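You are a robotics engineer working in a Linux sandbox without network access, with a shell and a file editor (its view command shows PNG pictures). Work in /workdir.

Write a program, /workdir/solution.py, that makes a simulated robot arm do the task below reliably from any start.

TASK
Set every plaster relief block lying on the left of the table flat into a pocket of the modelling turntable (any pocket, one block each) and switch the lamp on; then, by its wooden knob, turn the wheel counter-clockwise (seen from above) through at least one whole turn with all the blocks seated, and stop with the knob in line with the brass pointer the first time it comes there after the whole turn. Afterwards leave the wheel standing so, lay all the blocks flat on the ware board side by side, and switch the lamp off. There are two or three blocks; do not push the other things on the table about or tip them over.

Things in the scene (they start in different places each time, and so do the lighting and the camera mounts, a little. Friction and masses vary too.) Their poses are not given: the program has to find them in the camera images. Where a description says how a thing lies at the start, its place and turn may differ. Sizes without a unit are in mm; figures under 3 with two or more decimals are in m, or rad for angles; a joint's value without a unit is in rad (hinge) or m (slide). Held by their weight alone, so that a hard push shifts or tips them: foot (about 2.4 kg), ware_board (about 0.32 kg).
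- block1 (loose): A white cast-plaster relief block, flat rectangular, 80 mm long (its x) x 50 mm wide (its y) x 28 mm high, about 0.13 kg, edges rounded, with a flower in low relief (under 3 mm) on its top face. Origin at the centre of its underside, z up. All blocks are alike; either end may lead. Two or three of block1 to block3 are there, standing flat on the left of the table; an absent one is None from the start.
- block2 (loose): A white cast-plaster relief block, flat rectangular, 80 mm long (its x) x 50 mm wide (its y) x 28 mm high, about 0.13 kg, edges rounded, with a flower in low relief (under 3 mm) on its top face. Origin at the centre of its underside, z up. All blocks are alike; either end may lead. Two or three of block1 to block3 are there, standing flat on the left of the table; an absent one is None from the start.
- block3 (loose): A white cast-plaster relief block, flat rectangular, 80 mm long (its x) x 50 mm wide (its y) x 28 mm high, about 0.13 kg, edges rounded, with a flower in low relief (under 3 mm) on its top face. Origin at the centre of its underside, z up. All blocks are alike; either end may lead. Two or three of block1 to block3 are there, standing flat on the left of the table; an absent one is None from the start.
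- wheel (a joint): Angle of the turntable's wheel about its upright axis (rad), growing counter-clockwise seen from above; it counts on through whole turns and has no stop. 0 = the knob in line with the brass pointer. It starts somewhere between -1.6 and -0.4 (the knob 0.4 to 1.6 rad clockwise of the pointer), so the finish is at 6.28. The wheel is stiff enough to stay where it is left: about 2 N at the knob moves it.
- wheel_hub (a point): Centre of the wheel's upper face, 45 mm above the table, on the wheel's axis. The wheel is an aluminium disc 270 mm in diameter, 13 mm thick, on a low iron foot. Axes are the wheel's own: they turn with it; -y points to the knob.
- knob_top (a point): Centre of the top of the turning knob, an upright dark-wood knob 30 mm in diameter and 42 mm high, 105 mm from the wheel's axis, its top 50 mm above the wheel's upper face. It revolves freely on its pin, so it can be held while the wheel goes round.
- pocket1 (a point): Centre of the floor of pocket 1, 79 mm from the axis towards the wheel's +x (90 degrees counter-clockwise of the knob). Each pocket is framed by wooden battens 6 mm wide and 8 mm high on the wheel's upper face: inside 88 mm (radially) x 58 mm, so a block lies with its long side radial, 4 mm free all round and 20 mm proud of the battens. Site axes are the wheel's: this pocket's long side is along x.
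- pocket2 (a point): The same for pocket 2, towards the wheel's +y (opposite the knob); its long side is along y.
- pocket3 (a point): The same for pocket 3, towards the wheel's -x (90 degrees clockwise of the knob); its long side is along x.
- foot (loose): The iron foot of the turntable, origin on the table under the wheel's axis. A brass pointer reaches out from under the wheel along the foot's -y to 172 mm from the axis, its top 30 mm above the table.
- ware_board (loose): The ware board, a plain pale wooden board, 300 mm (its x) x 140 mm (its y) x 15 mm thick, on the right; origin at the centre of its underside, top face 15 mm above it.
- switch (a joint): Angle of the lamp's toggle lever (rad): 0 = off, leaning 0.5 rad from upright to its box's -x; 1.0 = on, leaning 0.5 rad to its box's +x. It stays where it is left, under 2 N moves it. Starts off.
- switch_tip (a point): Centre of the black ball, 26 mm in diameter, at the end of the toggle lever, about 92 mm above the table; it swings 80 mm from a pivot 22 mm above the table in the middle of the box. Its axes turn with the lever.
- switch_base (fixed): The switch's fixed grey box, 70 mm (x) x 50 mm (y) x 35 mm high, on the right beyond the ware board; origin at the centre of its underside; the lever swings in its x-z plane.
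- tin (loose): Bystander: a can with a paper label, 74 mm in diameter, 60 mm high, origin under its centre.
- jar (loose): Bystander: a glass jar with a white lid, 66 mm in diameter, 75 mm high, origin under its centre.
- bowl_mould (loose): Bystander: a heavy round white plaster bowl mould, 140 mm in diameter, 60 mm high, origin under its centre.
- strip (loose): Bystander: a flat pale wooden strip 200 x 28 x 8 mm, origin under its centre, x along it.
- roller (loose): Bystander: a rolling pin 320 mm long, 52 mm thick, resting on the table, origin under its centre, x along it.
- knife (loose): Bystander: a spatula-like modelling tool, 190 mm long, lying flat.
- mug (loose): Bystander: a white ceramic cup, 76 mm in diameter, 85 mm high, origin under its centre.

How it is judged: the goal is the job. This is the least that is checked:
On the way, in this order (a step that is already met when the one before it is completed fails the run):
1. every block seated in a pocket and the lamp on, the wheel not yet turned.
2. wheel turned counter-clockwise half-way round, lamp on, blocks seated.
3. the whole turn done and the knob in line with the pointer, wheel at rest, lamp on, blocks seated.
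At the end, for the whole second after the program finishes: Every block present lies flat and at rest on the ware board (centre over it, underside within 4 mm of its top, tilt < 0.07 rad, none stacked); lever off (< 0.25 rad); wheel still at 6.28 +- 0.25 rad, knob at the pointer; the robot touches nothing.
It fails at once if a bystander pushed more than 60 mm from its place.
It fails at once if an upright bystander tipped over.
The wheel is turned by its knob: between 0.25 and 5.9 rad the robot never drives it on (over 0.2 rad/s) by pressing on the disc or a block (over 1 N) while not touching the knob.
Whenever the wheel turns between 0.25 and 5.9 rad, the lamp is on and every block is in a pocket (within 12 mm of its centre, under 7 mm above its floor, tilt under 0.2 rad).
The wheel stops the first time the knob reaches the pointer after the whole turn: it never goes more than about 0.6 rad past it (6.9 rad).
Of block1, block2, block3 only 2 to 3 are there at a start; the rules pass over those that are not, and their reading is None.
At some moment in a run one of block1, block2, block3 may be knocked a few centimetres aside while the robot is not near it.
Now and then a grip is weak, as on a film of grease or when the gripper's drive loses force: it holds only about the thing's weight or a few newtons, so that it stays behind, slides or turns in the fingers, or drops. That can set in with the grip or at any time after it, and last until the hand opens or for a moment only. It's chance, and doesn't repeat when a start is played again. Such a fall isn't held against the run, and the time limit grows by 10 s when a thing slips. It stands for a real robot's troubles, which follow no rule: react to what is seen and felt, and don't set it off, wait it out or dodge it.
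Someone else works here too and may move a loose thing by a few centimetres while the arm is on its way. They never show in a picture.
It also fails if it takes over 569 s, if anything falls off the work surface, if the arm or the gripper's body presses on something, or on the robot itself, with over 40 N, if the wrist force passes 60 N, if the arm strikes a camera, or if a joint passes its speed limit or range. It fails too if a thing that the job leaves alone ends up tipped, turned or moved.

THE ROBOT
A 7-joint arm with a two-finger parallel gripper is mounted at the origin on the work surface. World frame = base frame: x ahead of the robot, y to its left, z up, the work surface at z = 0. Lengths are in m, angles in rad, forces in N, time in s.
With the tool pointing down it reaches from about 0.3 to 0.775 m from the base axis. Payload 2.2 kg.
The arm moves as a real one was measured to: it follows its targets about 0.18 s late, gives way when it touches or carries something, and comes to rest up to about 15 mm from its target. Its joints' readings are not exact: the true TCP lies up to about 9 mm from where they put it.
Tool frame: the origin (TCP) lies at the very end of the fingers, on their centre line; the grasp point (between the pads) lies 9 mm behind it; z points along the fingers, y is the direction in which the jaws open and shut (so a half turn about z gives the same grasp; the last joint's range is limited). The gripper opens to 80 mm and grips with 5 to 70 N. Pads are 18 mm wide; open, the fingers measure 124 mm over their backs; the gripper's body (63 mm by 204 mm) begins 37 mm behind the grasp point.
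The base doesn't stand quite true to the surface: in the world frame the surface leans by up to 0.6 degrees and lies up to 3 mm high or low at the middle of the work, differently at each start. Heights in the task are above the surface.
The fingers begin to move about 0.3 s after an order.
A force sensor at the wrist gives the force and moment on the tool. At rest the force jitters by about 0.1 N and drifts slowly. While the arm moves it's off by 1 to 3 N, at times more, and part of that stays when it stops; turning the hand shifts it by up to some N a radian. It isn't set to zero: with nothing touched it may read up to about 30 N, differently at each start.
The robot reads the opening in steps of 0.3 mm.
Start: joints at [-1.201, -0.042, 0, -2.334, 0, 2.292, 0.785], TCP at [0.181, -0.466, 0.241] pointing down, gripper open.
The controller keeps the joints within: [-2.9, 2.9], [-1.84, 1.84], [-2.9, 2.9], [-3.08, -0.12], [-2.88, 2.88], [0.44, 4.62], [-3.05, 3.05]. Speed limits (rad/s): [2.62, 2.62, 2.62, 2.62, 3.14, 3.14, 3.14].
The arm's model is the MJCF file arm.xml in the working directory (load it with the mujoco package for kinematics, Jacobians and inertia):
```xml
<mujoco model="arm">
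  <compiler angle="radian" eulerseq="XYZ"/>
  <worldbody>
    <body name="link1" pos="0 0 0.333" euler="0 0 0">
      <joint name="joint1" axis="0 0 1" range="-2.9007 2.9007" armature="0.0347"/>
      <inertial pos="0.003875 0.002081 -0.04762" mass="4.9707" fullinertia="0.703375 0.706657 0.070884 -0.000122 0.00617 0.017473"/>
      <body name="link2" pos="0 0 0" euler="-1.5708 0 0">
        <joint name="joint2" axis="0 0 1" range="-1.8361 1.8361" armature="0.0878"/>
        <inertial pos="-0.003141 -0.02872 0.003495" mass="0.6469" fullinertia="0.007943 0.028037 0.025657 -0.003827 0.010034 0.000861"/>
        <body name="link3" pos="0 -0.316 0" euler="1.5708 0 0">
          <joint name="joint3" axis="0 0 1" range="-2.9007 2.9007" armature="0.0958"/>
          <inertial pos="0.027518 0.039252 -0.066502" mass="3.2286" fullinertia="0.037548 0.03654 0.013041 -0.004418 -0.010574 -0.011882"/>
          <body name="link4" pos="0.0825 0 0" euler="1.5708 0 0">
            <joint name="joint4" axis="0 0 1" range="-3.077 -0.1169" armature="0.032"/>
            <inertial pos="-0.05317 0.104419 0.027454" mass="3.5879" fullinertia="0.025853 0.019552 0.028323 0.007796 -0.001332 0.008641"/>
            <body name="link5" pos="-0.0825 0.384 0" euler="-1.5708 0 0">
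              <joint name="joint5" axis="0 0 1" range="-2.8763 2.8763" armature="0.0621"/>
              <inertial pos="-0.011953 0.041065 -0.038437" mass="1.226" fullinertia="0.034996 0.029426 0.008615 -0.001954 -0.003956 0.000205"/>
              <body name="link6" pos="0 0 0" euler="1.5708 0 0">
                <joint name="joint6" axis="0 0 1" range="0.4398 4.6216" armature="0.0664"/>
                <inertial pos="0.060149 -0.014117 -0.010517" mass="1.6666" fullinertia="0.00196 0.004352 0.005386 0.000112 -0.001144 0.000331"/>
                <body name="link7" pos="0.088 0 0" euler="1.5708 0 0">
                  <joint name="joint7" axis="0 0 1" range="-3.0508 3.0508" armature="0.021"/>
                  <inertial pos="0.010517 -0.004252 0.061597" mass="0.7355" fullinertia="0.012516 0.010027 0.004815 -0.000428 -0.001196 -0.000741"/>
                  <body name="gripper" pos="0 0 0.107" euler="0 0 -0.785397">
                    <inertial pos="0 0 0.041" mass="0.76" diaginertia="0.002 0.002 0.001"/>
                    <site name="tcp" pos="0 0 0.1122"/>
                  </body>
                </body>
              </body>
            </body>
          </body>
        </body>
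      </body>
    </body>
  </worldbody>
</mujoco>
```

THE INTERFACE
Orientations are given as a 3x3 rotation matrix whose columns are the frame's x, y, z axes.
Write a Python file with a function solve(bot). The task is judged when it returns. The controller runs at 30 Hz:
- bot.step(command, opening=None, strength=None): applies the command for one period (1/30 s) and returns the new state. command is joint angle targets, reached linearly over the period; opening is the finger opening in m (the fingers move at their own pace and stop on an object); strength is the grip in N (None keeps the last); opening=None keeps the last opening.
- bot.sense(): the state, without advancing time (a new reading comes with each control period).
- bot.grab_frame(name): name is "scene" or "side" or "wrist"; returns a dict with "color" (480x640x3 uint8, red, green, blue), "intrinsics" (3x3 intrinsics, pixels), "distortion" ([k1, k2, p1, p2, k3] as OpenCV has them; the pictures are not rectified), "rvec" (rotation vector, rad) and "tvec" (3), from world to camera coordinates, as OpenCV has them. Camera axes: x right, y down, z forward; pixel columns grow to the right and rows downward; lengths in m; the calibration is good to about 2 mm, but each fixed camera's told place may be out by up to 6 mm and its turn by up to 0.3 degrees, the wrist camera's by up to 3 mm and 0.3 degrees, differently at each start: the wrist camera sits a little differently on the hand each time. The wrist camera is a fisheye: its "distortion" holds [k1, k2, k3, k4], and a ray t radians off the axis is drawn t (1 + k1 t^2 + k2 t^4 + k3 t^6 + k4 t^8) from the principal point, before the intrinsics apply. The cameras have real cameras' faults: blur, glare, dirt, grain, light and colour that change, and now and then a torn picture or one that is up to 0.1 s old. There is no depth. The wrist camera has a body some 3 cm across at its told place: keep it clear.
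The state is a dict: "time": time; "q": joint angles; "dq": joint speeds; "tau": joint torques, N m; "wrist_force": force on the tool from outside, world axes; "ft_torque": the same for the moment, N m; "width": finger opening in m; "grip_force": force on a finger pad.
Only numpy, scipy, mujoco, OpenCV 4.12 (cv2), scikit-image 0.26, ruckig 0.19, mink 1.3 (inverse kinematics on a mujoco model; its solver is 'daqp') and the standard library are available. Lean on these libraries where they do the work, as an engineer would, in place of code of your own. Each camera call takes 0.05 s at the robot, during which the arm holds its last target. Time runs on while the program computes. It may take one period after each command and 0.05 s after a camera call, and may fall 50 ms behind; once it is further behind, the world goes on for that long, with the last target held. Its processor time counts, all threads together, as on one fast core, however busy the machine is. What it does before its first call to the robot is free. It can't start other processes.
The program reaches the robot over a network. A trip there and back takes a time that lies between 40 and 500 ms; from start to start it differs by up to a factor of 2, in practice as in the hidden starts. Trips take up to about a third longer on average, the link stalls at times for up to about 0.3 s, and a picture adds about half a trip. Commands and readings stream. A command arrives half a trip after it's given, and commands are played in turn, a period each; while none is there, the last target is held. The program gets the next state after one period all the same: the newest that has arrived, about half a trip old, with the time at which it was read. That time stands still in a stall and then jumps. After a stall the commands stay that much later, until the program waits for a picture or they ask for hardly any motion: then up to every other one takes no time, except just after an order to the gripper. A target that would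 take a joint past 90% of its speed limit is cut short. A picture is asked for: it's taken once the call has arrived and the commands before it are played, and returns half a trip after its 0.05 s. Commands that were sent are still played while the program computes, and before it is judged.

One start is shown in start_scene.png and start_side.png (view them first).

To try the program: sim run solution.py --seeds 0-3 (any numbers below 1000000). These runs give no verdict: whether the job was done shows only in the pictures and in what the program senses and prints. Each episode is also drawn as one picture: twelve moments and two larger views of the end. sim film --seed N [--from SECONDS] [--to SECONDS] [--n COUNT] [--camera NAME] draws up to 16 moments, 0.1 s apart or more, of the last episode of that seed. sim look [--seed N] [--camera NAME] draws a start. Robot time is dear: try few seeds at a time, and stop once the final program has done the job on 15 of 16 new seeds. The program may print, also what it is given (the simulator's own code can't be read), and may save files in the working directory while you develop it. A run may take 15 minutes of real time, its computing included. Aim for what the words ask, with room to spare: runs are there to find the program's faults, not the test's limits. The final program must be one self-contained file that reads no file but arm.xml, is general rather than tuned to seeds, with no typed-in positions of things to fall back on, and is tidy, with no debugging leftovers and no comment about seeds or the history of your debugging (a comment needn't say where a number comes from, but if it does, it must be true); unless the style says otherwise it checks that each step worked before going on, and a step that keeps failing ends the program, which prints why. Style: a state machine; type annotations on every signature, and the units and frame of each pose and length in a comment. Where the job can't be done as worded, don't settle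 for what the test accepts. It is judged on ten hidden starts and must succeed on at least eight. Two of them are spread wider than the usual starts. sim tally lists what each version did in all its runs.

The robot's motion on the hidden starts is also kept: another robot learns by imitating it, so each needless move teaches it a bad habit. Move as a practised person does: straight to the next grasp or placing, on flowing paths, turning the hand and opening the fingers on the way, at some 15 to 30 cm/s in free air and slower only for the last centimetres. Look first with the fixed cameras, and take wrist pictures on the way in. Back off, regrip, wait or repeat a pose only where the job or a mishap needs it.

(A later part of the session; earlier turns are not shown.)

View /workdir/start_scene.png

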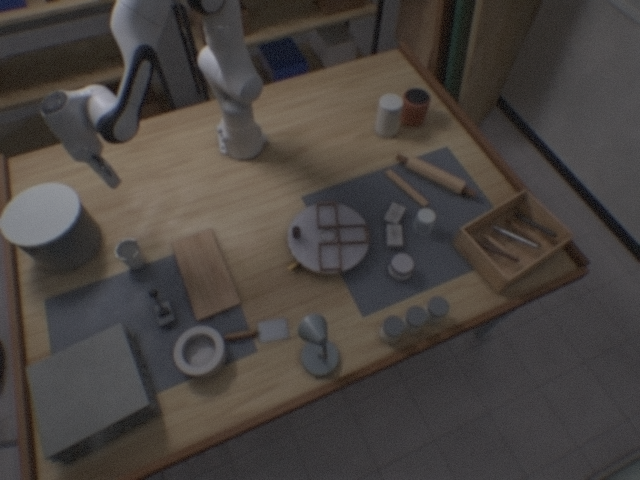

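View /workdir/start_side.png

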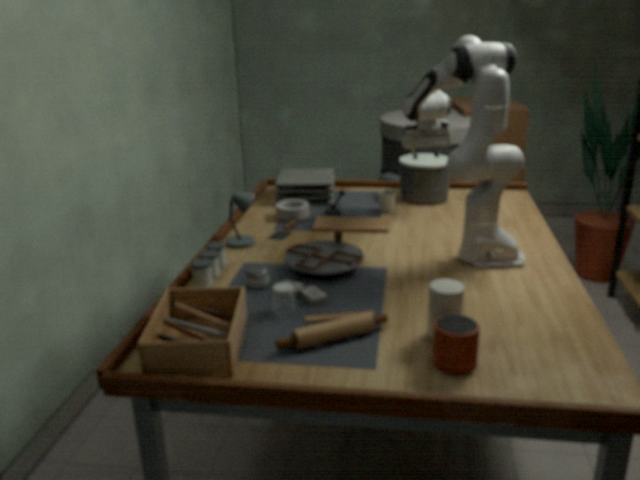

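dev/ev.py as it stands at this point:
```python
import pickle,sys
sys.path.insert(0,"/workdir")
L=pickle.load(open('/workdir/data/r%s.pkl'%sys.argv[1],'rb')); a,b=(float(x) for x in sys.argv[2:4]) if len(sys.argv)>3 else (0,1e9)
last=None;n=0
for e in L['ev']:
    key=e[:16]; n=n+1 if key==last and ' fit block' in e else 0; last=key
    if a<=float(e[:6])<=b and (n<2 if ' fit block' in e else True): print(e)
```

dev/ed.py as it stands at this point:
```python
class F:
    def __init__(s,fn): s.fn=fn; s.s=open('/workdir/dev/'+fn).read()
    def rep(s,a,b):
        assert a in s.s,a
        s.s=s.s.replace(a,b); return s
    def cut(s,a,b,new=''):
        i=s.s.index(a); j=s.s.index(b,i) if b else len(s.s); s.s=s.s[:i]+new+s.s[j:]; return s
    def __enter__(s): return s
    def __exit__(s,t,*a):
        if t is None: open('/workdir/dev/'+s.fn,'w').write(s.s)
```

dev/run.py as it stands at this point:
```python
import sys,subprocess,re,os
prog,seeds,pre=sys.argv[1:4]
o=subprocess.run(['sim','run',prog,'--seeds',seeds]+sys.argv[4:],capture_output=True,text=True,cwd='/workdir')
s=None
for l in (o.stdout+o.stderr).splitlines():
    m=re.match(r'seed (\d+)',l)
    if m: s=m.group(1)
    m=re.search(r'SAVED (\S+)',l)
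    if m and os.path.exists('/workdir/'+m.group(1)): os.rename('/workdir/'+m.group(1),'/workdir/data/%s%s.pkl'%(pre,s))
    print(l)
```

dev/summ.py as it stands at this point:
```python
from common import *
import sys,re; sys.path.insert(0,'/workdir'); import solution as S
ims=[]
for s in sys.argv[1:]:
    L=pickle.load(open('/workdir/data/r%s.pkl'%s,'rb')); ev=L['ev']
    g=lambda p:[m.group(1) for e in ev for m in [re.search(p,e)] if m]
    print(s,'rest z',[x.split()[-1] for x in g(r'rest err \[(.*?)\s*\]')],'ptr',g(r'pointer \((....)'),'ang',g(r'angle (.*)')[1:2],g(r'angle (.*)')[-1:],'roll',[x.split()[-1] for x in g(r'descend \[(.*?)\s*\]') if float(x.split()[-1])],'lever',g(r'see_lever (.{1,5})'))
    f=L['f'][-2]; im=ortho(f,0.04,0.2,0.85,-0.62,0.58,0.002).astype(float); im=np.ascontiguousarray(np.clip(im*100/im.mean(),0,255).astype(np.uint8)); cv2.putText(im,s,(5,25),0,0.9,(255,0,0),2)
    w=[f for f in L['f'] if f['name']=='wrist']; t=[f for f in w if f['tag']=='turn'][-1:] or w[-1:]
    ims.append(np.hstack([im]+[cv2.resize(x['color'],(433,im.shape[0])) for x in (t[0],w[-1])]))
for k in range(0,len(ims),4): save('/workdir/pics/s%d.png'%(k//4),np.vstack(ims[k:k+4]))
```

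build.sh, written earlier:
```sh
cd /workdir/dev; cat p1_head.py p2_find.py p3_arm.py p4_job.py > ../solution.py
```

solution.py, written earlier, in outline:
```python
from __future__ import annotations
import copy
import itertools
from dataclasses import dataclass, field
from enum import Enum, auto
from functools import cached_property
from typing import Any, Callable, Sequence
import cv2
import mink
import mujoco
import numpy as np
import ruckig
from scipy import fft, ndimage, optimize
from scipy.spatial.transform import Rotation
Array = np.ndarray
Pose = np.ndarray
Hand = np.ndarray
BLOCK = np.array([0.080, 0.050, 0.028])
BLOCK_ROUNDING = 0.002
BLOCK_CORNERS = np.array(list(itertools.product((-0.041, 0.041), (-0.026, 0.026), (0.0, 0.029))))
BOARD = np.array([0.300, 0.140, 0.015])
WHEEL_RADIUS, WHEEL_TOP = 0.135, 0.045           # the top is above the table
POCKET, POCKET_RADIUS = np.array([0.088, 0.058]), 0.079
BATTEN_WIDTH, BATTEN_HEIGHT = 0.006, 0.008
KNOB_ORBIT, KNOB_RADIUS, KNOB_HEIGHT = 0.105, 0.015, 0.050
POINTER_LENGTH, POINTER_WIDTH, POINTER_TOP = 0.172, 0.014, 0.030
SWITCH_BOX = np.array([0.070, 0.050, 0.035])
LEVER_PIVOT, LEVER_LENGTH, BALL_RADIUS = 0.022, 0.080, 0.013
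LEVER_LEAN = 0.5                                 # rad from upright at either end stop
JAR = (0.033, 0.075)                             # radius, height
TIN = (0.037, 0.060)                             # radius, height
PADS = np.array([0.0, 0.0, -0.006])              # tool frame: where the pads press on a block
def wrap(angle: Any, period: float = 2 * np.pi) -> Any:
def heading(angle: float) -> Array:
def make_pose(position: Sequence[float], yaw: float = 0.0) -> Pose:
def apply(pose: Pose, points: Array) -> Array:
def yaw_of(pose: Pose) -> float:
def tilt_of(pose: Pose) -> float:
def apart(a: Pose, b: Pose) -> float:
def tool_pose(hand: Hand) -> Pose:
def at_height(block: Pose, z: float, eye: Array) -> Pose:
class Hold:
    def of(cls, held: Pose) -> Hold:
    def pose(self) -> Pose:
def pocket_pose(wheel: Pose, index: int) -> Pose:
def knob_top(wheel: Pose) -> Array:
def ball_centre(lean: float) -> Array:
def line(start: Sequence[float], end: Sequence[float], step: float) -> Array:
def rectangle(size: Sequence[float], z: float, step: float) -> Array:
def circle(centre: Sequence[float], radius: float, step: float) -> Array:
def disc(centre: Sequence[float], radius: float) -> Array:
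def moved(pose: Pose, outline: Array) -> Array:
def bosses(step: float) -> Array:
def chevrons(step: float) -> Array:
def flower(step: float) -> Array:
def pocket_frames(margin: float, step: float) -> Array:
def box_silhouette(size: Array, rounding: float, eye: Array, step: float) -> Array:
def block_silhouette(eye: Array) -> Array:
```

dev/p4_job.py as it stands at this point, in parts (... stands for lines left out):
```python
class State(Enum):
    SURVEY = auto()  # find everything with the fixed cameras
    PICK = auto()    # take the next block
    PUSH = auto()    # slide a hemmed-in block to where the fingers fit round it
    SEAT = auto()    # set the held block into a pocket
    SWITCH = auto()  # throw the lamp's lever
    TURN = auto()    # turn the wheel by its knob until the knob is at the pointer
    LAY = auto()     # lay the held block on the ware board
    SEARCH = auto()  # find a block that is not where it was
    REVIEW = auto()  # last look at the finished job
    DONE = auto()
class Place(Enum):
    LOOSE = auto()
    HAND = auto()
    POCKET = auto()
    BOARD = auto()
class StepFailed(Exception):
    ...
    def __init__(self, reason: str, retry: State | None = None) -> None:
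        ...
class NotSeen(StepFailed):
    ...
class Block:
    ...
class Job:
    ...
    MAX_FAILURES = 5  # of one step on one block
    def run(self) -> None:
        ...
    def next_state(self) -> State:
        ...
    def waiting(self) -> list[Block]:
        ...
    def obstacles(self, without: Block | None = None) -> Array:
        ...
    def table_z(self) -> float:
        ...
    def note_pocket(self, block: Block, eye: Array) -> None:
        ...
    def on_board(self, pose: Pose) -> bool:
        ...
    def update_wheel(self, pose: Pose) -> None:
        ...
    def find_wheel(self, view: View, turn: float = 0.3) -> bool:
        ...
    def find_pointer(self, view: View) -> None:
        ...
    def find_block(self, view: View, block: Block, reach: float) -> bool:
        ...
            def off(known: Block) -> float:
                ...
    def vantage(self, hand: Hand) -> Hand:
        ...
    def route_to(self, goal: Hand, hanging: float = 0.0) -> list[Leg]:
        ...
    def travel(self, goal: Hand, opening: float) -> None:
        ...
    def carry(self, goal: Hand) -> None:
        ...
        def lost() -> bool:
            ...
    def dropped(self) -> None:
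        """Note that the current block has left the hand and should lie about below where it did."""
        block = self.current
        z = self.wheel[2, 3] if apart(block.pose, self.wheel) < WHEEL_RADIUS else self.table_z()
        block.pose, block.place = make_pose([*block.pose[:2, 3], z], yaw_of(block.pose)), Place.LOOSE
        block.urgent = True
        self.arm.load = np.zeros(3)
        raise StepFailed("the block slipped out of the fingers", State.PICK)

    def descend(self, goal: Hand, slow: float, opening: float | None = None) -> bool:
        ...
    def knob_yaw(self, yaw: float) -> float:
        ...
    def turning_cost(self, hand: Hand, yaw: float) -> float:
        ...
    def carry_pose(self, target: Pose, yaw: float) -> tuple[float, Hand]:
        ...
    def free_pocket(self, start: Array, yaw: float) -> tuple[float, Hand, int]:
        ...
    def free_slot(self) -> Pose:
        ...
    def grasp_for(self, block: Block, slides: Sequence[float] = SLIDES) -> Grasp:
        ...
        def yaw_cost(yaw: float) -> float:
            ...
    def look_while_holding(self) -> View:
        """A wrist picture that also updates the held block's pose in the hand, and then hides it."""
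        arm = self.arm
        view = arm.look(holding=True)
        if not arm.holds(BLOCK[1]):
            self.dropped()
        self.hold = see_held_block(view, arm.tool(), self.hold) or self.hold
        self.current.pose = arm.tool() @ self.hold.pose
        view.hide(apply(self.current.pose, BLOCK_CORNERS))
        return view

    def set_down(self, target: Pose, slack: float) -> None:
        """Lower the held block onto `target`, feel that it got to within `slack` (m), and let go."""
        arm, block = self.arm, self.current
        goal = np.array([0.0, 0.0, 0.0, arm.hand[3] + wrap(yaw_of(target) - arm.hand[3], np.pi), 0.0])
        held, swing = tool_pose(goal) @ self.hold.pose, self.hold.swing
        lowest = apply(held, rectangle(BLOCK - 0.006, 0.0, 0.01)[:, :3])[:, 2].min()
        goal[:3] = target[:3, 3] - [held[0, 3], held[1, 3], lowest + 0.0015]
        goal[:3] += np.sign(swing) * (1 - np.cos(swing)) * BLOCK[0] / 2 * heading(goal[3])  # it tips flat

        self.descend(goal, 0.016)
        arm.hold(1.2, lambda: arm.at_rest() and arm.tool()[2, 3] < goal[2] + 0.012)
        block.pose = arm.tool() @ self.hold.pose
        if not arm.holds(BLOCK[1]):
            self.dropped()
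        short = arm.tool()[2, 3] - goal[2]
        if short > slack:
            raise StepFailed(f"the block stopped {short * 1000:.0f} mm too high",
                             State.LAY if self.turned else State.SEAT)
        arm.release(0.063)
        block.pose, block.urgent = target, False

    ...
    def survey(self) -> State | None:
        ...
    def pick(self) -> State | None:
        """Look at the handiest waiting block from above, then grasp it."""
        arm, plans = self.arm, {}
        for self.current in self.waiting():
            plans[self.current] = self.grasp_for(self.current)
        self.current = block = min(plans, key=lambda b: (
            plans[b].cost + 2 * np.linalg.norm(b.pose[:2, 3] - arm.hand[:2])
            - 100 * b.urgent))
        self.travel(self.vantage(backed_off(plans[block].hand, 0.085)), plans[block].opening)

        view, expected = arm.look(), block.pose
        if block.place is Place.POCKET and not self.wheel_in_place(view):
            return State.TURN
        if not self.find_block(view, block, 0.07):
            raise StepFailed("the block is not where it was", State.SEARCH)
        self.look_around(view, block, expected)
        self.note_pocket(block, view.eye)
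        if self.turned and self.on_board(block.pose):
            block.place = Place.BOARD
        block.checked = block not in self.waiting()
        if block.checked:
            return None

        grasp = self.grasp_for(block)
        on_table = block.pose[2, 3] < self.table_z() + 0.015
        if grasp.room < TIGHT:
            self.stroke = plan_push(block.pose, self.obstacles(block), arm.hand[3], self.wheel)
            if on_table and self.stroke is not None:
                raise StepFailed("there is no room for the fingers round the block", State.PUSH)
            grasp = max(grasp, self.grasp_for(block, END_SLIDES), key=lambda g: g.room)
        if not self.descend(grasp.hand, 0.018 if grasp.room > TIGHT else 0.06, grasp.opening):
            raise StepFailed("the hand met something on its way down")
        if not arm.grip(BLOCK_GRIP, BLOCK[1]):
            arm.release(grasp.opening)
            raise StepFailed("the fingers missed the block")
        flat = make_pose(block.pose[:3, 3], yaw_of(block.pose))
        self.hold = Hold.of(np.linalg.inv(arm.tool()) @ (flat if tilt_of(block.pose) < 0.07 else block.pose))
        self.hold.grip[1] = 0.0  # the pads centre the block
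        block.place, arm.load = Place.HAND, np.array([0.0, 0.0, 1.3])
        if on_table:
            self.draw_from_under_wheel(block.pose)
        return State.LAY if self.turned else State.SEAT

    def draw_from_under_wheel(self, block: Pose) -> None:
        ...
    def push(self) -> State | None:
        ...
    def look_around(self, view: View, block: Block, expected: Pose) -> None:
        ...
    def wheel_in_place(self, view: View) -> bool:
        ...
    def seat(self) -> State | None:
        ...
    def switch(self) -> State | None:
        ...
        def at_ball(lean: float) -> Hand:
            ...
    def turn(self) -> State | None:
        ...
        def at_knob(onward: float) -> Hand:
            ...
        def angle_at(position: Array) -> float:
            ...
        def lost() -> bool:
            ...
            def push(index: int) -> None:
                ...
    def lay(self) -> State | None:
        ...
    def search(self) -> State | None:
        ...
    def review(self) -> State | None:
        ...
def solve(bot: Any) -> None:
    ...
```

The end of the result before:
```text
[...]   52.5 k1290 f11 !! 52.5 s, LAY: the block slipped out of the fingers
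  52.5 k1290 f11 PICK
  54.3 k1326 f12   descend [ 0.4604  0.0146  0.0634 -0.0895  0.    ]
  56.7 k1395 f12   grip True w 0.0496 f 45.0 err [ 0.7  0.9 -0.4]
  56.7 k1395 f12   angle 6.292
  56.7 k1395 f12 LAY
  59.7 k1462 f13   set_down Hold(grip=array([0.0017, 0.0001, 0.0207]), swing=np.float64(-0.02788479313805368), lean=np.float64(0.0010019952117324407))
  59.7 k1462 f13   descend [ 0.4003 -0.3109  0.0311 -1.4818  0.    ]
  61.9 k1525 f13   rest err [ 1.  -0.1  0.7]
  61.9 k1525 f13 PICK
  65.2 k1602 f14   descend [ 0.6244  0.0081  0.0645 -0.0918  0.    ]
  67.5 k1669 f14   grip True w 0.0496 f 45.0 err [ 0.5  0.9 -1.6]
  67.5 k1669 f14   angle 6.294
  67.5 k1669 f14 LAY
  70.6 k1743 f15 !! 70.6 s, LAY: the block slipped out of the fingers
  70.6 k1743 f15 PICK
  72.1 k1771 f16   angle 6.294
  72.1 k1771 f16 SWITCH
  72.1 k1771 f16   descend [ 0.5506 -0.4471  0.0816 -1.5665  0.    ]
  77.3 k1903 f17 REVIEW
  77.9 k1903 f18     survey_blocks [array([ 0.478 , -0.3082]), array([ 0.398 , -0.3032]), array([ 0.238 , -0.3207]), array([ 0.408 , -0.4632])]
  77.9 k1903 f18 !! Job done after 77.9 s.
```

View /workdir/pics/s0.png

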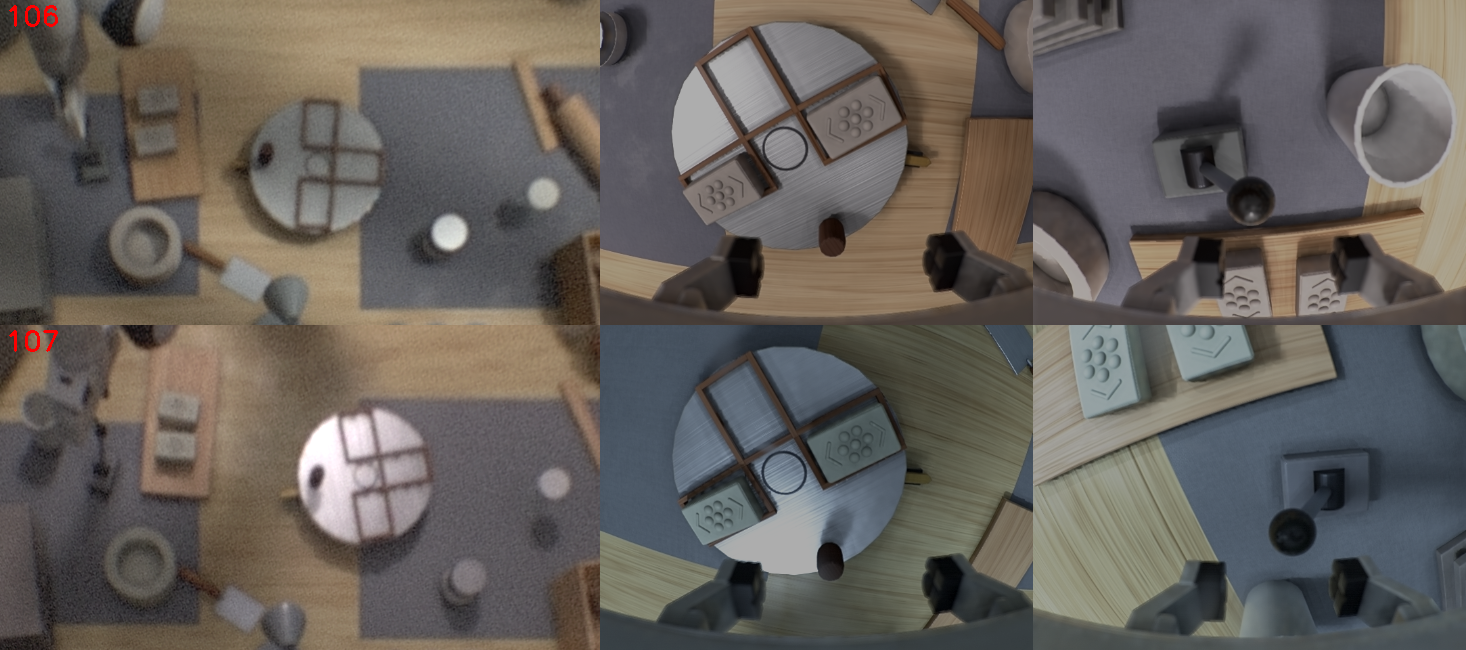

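```bash
cd /workdir/dev; python ev.py 107 9 75| grep -v "batten\|see_" | cut -c1-150
```

```text
  10.3 k 194 f 3   grip True w 0.0496 f 45.0 err [ 0.7  0.4 -1.8]
  10.3 k 194 f 3 SEAT
  13.1 k 256 f 4 !! 13.1 s, SEAT: the block slipped out of the fingers
  13.1 k 256 f 4 PICK
  15.0 k 289 f 5     fit block_ sup 0.43 vis 1.00 [0.4278 0.1884 0.0058] yaw 0.827 tilt 0.001
  15.0 k 289 f 5     fit block_ sup 0.43 vis 0.81 [0.496  0.2188 0.0003] yaw 2.242 tilt 0.000
  15.0 k 289 f 5 !! 15.0 s, PICK: the block is not where it was
  15.0 k 289 f 5 SEARCH
  16.8 k 323 f 6     fit block_ sup 0.73 vis 1.00 [0.445  0.1697 0.0288] yaw 2.223 tilt 0.014 tr 0.29
  16.8 k 323 f 6     fit block_ sup 0.53 vis 1.00 [0.5311 0.2124 0.0143] yaw 0.766 tilt 0.003
  16.8 k 323 f 6 PICK
  16.8 k 323 f 6   tight room -0.0067 [ 0.4402  0.1763  0.0438 -0.9181  0.    ]
  19.0 k 357 f 7     fit block_ sup 0.86 vis 1.00 [0.4475 0.1736 0.0413] yaw 2.215 tilt 0.006 tr 0.43
  19.0 k 357 f 7     fit block_ sup 0.76 vis 0.71 [0.5056 0.1132 0.0281] yaw 2.221 tilt 0.001 tr 0.10
  19.0 k 357 f 7 PICK
  21.7 k 410 f 8     fit block_ sup 0.95 vis 1.00 [0.6045 0.3898 0.0031] yaw 2.300 tilt 0.016 tr 0.60
  21.7 k 410 f 8     fit block_ sup 0.53 vis 0.78 [0.5582 0.4583 0.002 ] yaw 2.202 tilt 0.003
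  21.7 k 410 f 8   tight room -0.0101 [ 0.6044  0.39    0.0181 -0.842   0.    ]
  21.7 k 410 f 8   tight room -0.0038 [ 0.5804  0.4169  0.0176 -0.842  -0.1   ]
  21.7 k 410 f 8   descend [ 0.5804  0.4169  0.0176 -0.842  -0.1   ]
  24.9 k 498 f 8   grip True w 0.0505 f 44.3 err [ 0.1  0.8 -2.7]
  24.9 k 498 f 8 SEAT
  28.5 k 586 f 9     fit block_ sup 0.87 vis 0.96 [0.5551 0.0509 0.0997] yaw -0.866 tilt 0.126 tr 0.56 tr 0.90
  28.5 k 586 f 9     fit block_ sup 0.63 vis 0.97 [0.5607 0.0422 0.0982] yaw -0.867 tilt 0.077 tr 0.18 tr 0.62
  28.5 k 586 f 9   set_down Hold(grip=array([-0.0358,  0.0002,  0.0178]), swing=np.float64(-0.013958627379299359), lean=np.float64(0.12722848121998667
  28.5 k 586 f 9   descend [ 0.5321  0.076   0.0612 -0.8558  0.    ]
  30.5 k 642 f 9   rest err [ 1.  -0.7  0.9]
  30.5 k 642 f 9 SWITCH
  34.2 k 731 f10     fit switch sup 0.81 vis 1.00 [ 0.475  -0.4272 -0.0021] yaw -0.390 tilt 0.000
  34.2 k 731 f10   descend [ 0.4395 -0.4127  0.0831 -1.9608  0.    ]
  38.7 k 840 f11 TURN
  42.1 k 921 f12     fit block_ sup 0.84 vis 1.00 [0.5606 0.0486 0.0502] yaw 2.261 tilt 0.000 tr 0.53
  42.1 k 921 f12   descend [0.4297 0.0415 0.0819 0.2138 0.    ]
  45.4 k1013 f12   grip True w 0.0290 f 25.0 err [0.8 0.3 0.1]
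  52.6 k1229 f12   angle 6.295
  52.6 k1229 f12 PICK
  54.8 k1277 f13     fit block_ sup 0.86 vis 1.00 [0.5877 0.1242 0.049 ] yaw 0.152 tilt 0.026 tr 0.64
  54.8 k1277 f13   descend [0.586  0.1233 0.0604 0.1523 0.    ]
  57.2 k1345 f13   grip True w 0.0499 f 45.0 err [ 0.6  1.1 -1.5]
  57.2 k1345 f13   angle 6.294
  57.2 k1345 f13 LAY
  60.9 k1433 f14     fit block_ sup 0.86 vis 0.67 [ 0.3309 -0.2603  0.1189] yaw 1.488 tilt 0.008 tr 0.40 tr 0.75
  60.9 k1433 f14     fit block_ sup 0.62 vis 0.79 [ 0.3314 -0.2494  0.1179] yaw 1.484 tilt 0.016 tr 0.20 tr 0.43
  60.9 k1433 f14     fit board_ sup 0.97 vis 0.67 [ 0.374  -0.2658  0.0036] yaw -0.085 tilt 0.000
  60.9 k1433 f14   set_down Hold(grip=array([0.0019, 0.0003, 0.017 ]), swing=np.float64(-0.0027505084721651924), lean=np.float64(-0.011393356922583387
  60.9 k1433 f14   descend [ 0.3338 -0.2605  0.0285  1.4853  0.    ]
  62.7 k1480 f14 !! 62.7 s, LAY: the block slipped out of the fingers
  62.7 k1480 f14 PICK
  64.5 k1511 f15     fit block_ sup 0.47 vis 0.88 [ 0.3834 -0.2816  0.0066] yaw 1.060 tilt 0.015
  64.5 k1511 f15     fit block_ sup 0.42 vis 0.93 [ 0.3189 -0.2935 -0.0028] yaw 0.510 tilt 0.005
  64.5 k1511 f15 !! 64.5 s, PICK: the block is not where it was
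  64.5 k1511 f15 SEARCH
  66.3 k1545 f16     fit block_ sup 1.00 vis 1.00 [ 0.34   -0.2494  0.0168] yaw 0.942 tilt 0.023 tr 0.50
  66.3 k1545 f16     fit block_ sup 0.84 vis 1.00 [ 0.2622 -0.2577 -0.0136] yaw 3.048 tilt 0.047 tr -0.03
  66.3 k1545 f16 PICK
  68.2 k1578 f17     fit block_ sup 0.92 vis 1.00 [ 0.3404 -0.2483  0.0185] yaw 0.942 tilt 0.016 tr 0.53
  68.2 k1578 f17     fit block_ sup 0.61 vis 1.00 [ 0.2998 -0.2144  0.0148] yaw 0.943 tilt 0.010 tr 0.08
  68.2 k1578 f17   angle 6.294
  68.2 k1578 f17 PICK
  71.1 k1640 f18     fit block_ sup 0.98 vis 1.00 [0.427  0.0959 0.0471] yaw 0.098 tilt 0.007 tr 0.65
  71.1 k1640 f18   descend [0.4277 0.0962 0.0637 0.0978 0.    ]
  73.4 k1708 f18   grip True w 0.0496 f 45.0 err [ 0.8  0.8 -0.2]
  73.4 k1708 f18   angle 6.300
  73.4 k1708 f18 LAY
```

```bash
cd /workdir/dev; python - <<'EOF'
import sys,time,pickle; sys.path.insert(0,'/workdir'); import solution as S, numpy as np
np.set_printoptions(precision=3,suppress=True)
for s in (106,107):
    L=pickle.load(open('/workdir/data/r%d.pkl'%s,'rb')); F=L['f']
    f=dict(F[0]); f['color']=(F[0]['color'].astype(np.float32)+F[1]['color'])/2; v=S.View(f,1); sd=S.View(F[2],1)
    J=S.Job(None); J.wheel=S.survey_wheel(v,S.half_table(0,.004))[1]; J.switches=[S.make_pose([.5,-.4,0])]
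    v.hide(S.apply(J.wheel,S.circle([0,0,0],.13,.01)[:,:3]))
    for size in (S.JAR,S.TIN):
        J.uprights[size]=S.survey_upright(v,sd,size)[1]; v.hide(S.apply(J.uprights[size],S.circle([0,0,size[1]],size[0],.01)[:,:3]))
    b=S.make_pose([.579,.321,.003],1.589) if s==106 else S.make_pose([.6045,.3898,.003],2.3)
    o=np.vstack([J.obstacles(),S.disc(S.apply(b,np.array([0,.064,.06])),.037)[:,:3]])
    print(J.wheel[:3,3],[p[:2,3] for p in J.uprights.values()],S.clearance(b,o),S.plan_push(b,o,-1,J.wheel))
EOF
python ev.py 106 15 18
```

```text
[0.532 0.016 0.045] [array([0.605, 0.448]), array([0.672, 0.27 ])] 0.002006130244499492 None
[0.504 0.108 0.045] [array([0.535, 0.468]), array([0.71, 0.31])] 0.002107741847807508 None
  17.4 k 360 f 6     fit block_ sup 1.00 vis 1.00 [0.5793 0.3212 0.0067] yaw 1.589 tilt 0.009 tr 0.65
  17.4 k 360 f 6     fit block_ sup 0.27 vis 0.75 [0.6191 0.391  0.0041] yaw 1.945 tilt 0.005
  17.4 k 360 f 6     see_upright None
  17.4 k 360 f 6     see_upright None
  17.4 k 360 f 6   tight room -0.0097 [ 0.579   0.3291  0.0217 -1.5525  0.    ]
  17.4 k 360 f 6   tight room -0.0060 [ 0.5799  0.2851  0.0215 -1.5525  0.    ]
  17.4 k 360 f 6   descend [ 0.5799  0.2851  0.0215 -1.5525  0.    ]
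```

```bash
cd /workdir/dev; cat > e6.py <<'EOF'
from ed import F
with F('p4_job.py') as f:
    f.rep('''        z = self.wheel[2, 3] if apart(block.pose, self.wheel) < WHEEL_RADIUS else self.table_z()
        block.pose, block.place = make_pose([*block.pose[:2, 3], z], yaw_of(block.pose)), Place.LOOSE
        block.urgent = True
''','''        z = self.table_z()
        if apart(block.pose, self.wheel) < WHEEL_RADIUS:
            z += WHEEL_TOP
        elif np.all(np.abs(apply(np.linalg.inv(self.board), block.pose[:3, 3])[:2]) < BOARD[:2] / 2):
            z += BOARD[2]
        block.pose = make_pose([*block.pose[:2, 3], z], yaw_of(block.pose))
        block.place, block.urgent = Place.LOOSE, True
''')
    f.rep('''        if not arm.holds(BLOCK[1]):
            self.dropped()
        self.hold =''','''        if not arm.holds(BLOCK[1]):  # it fell somewhere between the last reading on the way and here
            self.current.pose[:2, 3] = (self.current.pose[:2, 3] + arm.hand[:2]) / 2
            self.dropped()
        self.hold =''')
    f.rep('''        if self.turned and self.on_board(block.pose):
            block.place = Place.BOARD
''','''        grasp = self.grasp_for(block)
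        askew = abs(wrap(yaw_of(block.pose) - yaw_of(self.board) - np.pi / 2, np.pi)) > 0.35
        if self.turned and self.on_board(block.pose) and not (askew and grasp.room > TIGHT):
            block.place = Place.BOARD
''')
    f.rep('''
        grasp = self.grasp_for(block)
        on_table''','''
        on_table''')
EOF
python e6.py; sh build.sh; cat > inj.py <<'EOF'
import sys; sys.path.insert(0,'/workdir/dev'); sys.path.insert(0,'/workdir')
import numpy as np, rec, solution as S
class Inj:
    def __init__(s,b): s.b=b; s.k=None; s.fake=0; s.todo={'knob':(125,0.079,24),'lay':(62,0.058,9)}; s.knob=False
    def sense(s): return s.b.sense()
    def grab_frame(s,n): return s.b.grab_frame(n)
    def step(s,q,o=None,g=None):
        if o==0.0 and g and g>20:
            s.knob|=g==25; s.p=s.todo.pop('knob' if g==25 else 'lay' if s.knob else '',None); s.k=0 if s.p else None
        elif o is not None: s.k=None
        if s.k is not None:
            s.k+=1; at,op,d=s.p; at+=20
            if s.k==at: o=op; s.fake=d+30 if op>0.07 else 0; print('inject')
            if s.k==at+d: o=0.0
        st=s.b.step(q,o,g)
        if s.fake: s.fake-=1; st=dict(st,width=0.029)
        return st
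def solve(bot):
    oo=S.Job.obstacles; v={}
    def obs(self,without=None):
        x=oo(self,without)
        if without is not None and without.confirmed and 'p' not in v: v['p']=S.apply(without.pose,np.array([0,0.064,0.06]))
        if 'p' in v and not any(b.place is S.Place.POCKET for b in self.blocks) and not self.lamp_on: x=np.vstack([x,S.disc(v['p'],0.037)[:,:3]])
        return x
    S.Job.obstacles=obs
    rec.solve(Inj(bot))
EOF
python run.py dev/inj.py 101 r | grep -v 'drawn\|SAVED'; python summ.py 101; python ev.py 101 | grep -v "batten\|see_" | cut -c1-130
```

View /workdir/pics/s0.png

```text
seed 101: ran (93.52 s, 3.92 s of it while the program computed)
  peaks (forces smoothed over 0.04 s; joint_speed as a share of its limit): {'wrist_N': 9.84, 'joint_speed': 0.59}; upsets: ['block1 knocked at 32.5 s']
  printed:
    10.1 s, PICK: the fingers missed the block
    inject
    48.9 s, TURN: the knob slipped out of the fingers
    51.1 s, TURN: a block is not seated in its pocket
    56.1 s, PICK: the fingers missed the block
    60.6 s, PICK: the fingers missed the block
    71.7 s, TURN: a block is not seated in its pocket
    85.4 s, TURN: the wheel was not seen
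    90.6 s, TURN: the knob slipped out of the fingers
    Giving up: TURN keeps failing (the knob slipped out of the fingers).
1 run
101 rest z ['-2.1', '0.9', '6.2', '5.2'] ptr ['1.22', '1.22'] ang ['5.829'] ['5.822'] roll [] lever ['-0.50', '0.494']
   0.0 k   0 f-1 SURVEY
   1.7 k   0 f 2     survey_blocks [array([0.55, 0.24]), array([0.595 , 0.3225])]
   1.7 k   0 f 2 PICK
   1.7 k   0 f 2   tight room 0.0027 [ 0.6001  0.3164  0.015  -0.8727  0.    ]
   7.1 k 111 f 3     fit block_ sup 0.97 vis 1.00 [0.5564 0.2416 0.0036] yaw 1.455 tilt 0.022 tr 0.64
   7.1 k 111 f 3     fit block_ sup 0.66 vis 0.90 [0.6158 0.305  0.0023] yaw 2.223 tilt 0.003 tr 0.12
   7.1 k 111 f 3     fit block_ sup 0.99 vis 0.76 [0.602  0.3231 0.0029] yaw 2.220 tilt 0.017 tr 0.66
   7.1 k 111 f 3   tight room -0.0106 [0.5561 0.2416 0.0186 1.4551 0.    ]
   7.1 k 111 f 3   tight room -0.0043 [0.5632 0.277  0.0188 1.4551 0.    ]
   7.1 k 111 f 3   descend [0.5632 0.277  0.0188 1.4551 0.    ]
   9.7 k 182 f 3   grip False w 0.0619 f 11.1 err [ 0.6  1.2 11.5]
  10.1 k 194 f 3 !! 10.1 s, PICK: the fingers missed the block
  10.1 k 194 f 3 PICK
  10.1 k 194 f 3   tight room -0.0106 [0.5561 0.2416 0.0186 1.4551 0.    ]
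  10.1 k 194 f 3   tight room 0.0043 [0.6089 0.3184 0.021  2.2204 0.    ]
  12.6 k 244 f 4     fit block_ sup 0.99 vis 1.00 [0.5996 0.3246 0.0038] yaw 2.308 tilt 0.009 tr 0.57
  12.6 k 244 f 4     fit block_ sup 0.83 vis 0.90 [0.5522 0.2587 0.0033] yaw 1.563 tilt 0.007 tr 0.27
  12.6 k 244 f 4     fit block_ sup 0.99 vis 0.84 [0.5525 0.2434 0.0034] yaw 1.561 tilt 0.019 tr 0.57
  12.6 k 244 f 4   tight room 0.0034 [0.6125 0.3147 0.0219 2.3081 0.    ]
  12.6 k 244 f 4   descend [0.6125 0.3147 0.0219 2.3081 0.    ]
  14.9 k 308 f 4   grip True w 0.0496 f 44.8 err [ 0.9 -0.5 -2.2]
  14.9 k 308 f 4 SEAT
  17.6 k 370 f 5     fit block_ sup 0.77 vis 0.95 [0.5644 0.1067 0.095 ] yaw 2.348 tilt 0.010 tr 0.65 tr 0.67
  17.6 k 370 f 5     fit block_ sup 0.70 vis 1.00 [0.5553 0.1153 0.0969] yaw 2.363 tilt 0.024 tr 0.26 tr 0.61
  17.6 k 370 f 5   set_down Hold(grip=array([-0.0195, -0.0009,  0.0235]), swing=np.float64(-0.008634845592252303), lean=np.float64
  17.6 k 370 f 5   descend [0.5795 0.0872 0.0677 2.3535 0.    ]
  19.7 k 429 f 5   rest err [ 0.5 -0.7 -2.1]
  19.7 k 429 f 5 PICK
  22.0 k 479 f 6     fit block_ sup 0.98 vis 1.00 [0.5531 0.243  0.0038] yaw 1.566 tilt 0.021 tr 0.61
  22.0 k 479 f 6     fit block_ sup 0.41 vis 1.00 [0.5549 0.2821 0.0011] yaw 0.632 tilt 0.014
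  22.0 k 479 f 6   descend [0.5528 0.243  0.0188 1.5656 0.    ]
  24.3 k 546 f 6   grip True w 0.0496 f 44.9 err [ 1.4  0.9 -2.1]
  24.3 k 546 f 6 SEAT
  27.0 k 607 f 7     fit block_ sup 0.88 vis 0.77 [0.6778 0.1004 0.1003] yaw 0.773 tilt 0.013 tr 0.62 tr 0.89
  27.0 k 607 f 7     fit block_ sup 0.61 vis 0.83 [0.6891 0.112  0.1022] yaw 0.776 tilt 0.058 tr 0.31 tr 0.68
  27.0 k 607 f 7   set_down Hold(grip=array([ 0.0012, -0.0004,  0.0203]), swing=np.float64(-0.011919510525730278), lean=np.float64
  27.0 k 607 f 7   descend [0.6783 0.0995 0.0636 0.8099 0.    ]
  28.8 k 659 f 7   rest err [1.3 0.6 0.9]
  28.8 k 659 f 7 SWITCH
  32.6 k 752 f 8     fit switch sup 0.91 vis 1.00 [ 0.4732 -0.3987  0.0004] yaw 0.017 tilt 0.001
  32.6 k 752 f 8   descend [ 0.4347 -0.3994  0.0855  1.588   0.    ]
  36.7 k 858 f 9 TURN
  39.6 k 927 f10     fit block_ sup 1.00 vis 0.92 [0.6752 0.0929 0.0508] yaw 0.787 tilt 0.009 tr 0.32
  39.6 k 927 f10   descend [ 0.5488 -0.0348  0.0872  3.2086  0.    ]
  42.6 k1012 f10   grip True w 0.0283 f 25.0 err [-0.3  1.3 -1.6]
  48.9 k1200 f10 !! 48.9 s, TURN: the knob slipped out of the fingers
  48.9 k1200 f10 TURN
  51.1 k1248 f11     fit block_ sup 1.00 vis 0.84 [0.6776 0.0966 0.0471] yaw 0.873 tilt 0.031 tr 0.27
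  51.1 k1248 f11 !! 51.1 s, TURN: a block is not seated in its pocket
  51.1 k1248 f11 PICK
  53.0 k1286 f12     fit block_ sup 0.89 vis 1.00 [0.61   0.0468 0.055 ] yaw 2.428 tilt 0.034 tr 0.30
  53.0 k1286 f12     fit block_ sup 0.61 vis 1.00 [0.5427 0.1279 0.0528] yaw 1.057 tilt 0.006 tr 0.16
  53.0 k1286 f12   tight room 0.0068 [0.5923 0.0622 0.0692 2.4285 0.    ]
  53.0 k1286 f12   descend [0.5923 0.0622 0.0692 2.4285 0.    ]
  55.8 k1362 f12   grip False w 0.0391 f 0.0 err [ 0.1 -0.2 -1.7]
  56.1 k1374 f12 !! 56.1 s, PICK: the fingers missed the block
  56.1 k1374 f12 PICK
  56.1 k1374 f12   tight room 0.0068 [0.5923 0.0622 0.0692 2.4285 0.    ]
  57.8 k1406 f13     fit block_ sup 0.74 vis 0.79 [0.6698 0.0972 0.0524] yaw 0.916 tilt 0.015 tr 0.47
  57.8 k1406 f13     fit block_ sup 0.82 vis 1.00 [0.6112 0.0446 0.0553] yaw 2.418 tilt 0.016 tr 0.23
  57.8 k1406 f13   tight room 0.0037 [0.5937 0.0598 0.0701 2.4178 0.    ]
  57.8 k1406 f13   descend [0.5937 0.0598 0.0701 2.4178 0.    ]
  60.2 k1472 f13   grip False w 0.0397 f 0.0 err [-0.1  0.4 -1.9]
  60.6 k1484 f13 !! 60.6 s, PICK: the fingers missed the block
  60.6 k1484 f13 PICK
  60.6 k1484 f13   tight room 0.0037 [0.5937 0.0598 0.0701 2.4178 0.    ]
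  62.3 k1516 f14     fit block_ sup 0.82 vis 0.80 [0.6703 0.097  0.0521] yaw 0.921 tilt 0.016 tr 0.42
  62.3 k1516 f14     fit block_ sup 0.96 vis 0.62 [ 0.6702 -0.0065  0.0587] yaw 2.417 tilt 0.009 tr 0.51
  62.3 k1516 f14   descend [ 0.67   -0.0065  0.0737  2.4165  0.    ]
  65.4 k1606 f14   grip True w 0.0493 f 45.0 err [-0.1  0.6 -2.1]
  65.4 k1606 f14   angle 5.836
  65.4 k1606 f14 SEAT
  67.0 k1637 f15     fit block_ sup 0.69 vis 0.82 [ 0.6705 -0.0041  0.1019] yaw 2.415 tilt 0.005 tr 0.21 tr 0.48
  67.0 k1637 f15     fit block_ sup 0.75 vis 0.74 [ 0.6796 -0.0122  0.1023] yaw 2.423 tilt 0.020 tr 0.26 tr 0.33
  67.0 k1637 f15   set_down Hold(grip=array([0.0069, 0.0004, 0.0201]), swing=np.float64(0.3995472285770938), lean=np.float64(0.002
  67.0 k1637 f15   descend [ 0.665  -0.0008  0.0727  2.4072  0.    ]
  69.4 k1699 f15   rest err [1.  1.4 6.2]
  69.4 k1699 f15 TURN
  71.7 k1749 f16     fit block_ sup 0.90 vis 0.80 [0.6704 0.0945 0.0598] yaw 0.898 tilt 0.007 tr 0.01
  71.7 k1749 f16 !! 71.7 s, TURN: a block is not seated in its pocket
  71.7 k1749 f16 PICK
  73.7 k1787 f17     fit block_ sup 0.95 vis 1.00 [ 0.6713 -0.0047  0.0567] yaw 2.402 tilt 0.020 tr 0.44
  73.7 k1787 f17     fit block_ sup 0.82 vis 1.00 [0.6286 0.0323 0.0568] yaw 2.436 tilt 0.002 tr 0.15
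  73.7 k1787 f17   descend [ 0.6715 -0.0049  0.0717  2.4016  0.    ]
  76.1 k1853 f17   grip True w 0.0496 f 45.0 err [-0.1  0.5 -2.3]
  76.1 k1853 f17   angle 5.829
  76.1 k1853 f17 SEAT
  77.7 k1883 f18     fit block_ sup 0.84 vis 0.75 [ 0.6767 -0.0115  0.1009] yaw 2.423 tilt 0.064 tr 0.41 tr 0.54
  77.7 k1883 f18     fit block_ sup 0.65 vis 0.57 [ 0.6852 -0.0193  0.103 ] yaw 2.414 tilt 0.007 tr 0.30 tr 0.42
  77.7 k1883 f18   set_down Hold(grip=array([-0.0013, -0.0006,  0.0197]), swing=np.float64(-0.05968498559144193), lean=np.float64(
  77.7 k1883 f18   descend [ 0.6805 -0.0134  0.0641  2.4096  0.    ]
  79.7 k1934 f18   rest err [1.4 0.4 5.2]
  79.7 k1934 f18 PICK
  82.4 k1996 f19     fit block_ sup 0.95 vis 1.00 [0.6721 0.097  0.0484] yaw 0.870 tilt 0.020 tr 0.67
  82.4 k1996 f19     fit block_ sup 0.82 vis 1.00 [0.721  0.0705 0.0508] yaw 0.851 tilt 0.014 tr 0.10
  82.4 k1996 f19   angle 5.822
  82.4 k1996 f19 TURN
  85.4 k2063 f20 !! 85.4 s, TURN: the wheel was not seen
  85.4 k2063 f20 TURN
  87.3 k2089 f21     fit block_ sup 0.98 vis 1.00 [ 0.6853 -0.0158  0.048 ] yaw 2.419 tilt 0.006 tr 0.45
  87.3 k2089 f21   descend [ 0.5527 -0.0412  0.0864  3.208   0.    ]
  90.3 k2175 f21   grip False w 0.0188 f 0.0 err [-0.5  0.1 -1.6]
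  90.6 k2187 f21 !! 90.6 s, TURN: the knob slipped out of the fingers
  90.6 k2187 f21 !! Giving up: TURN keeps failing (the knob slipped out of the fingers).
```

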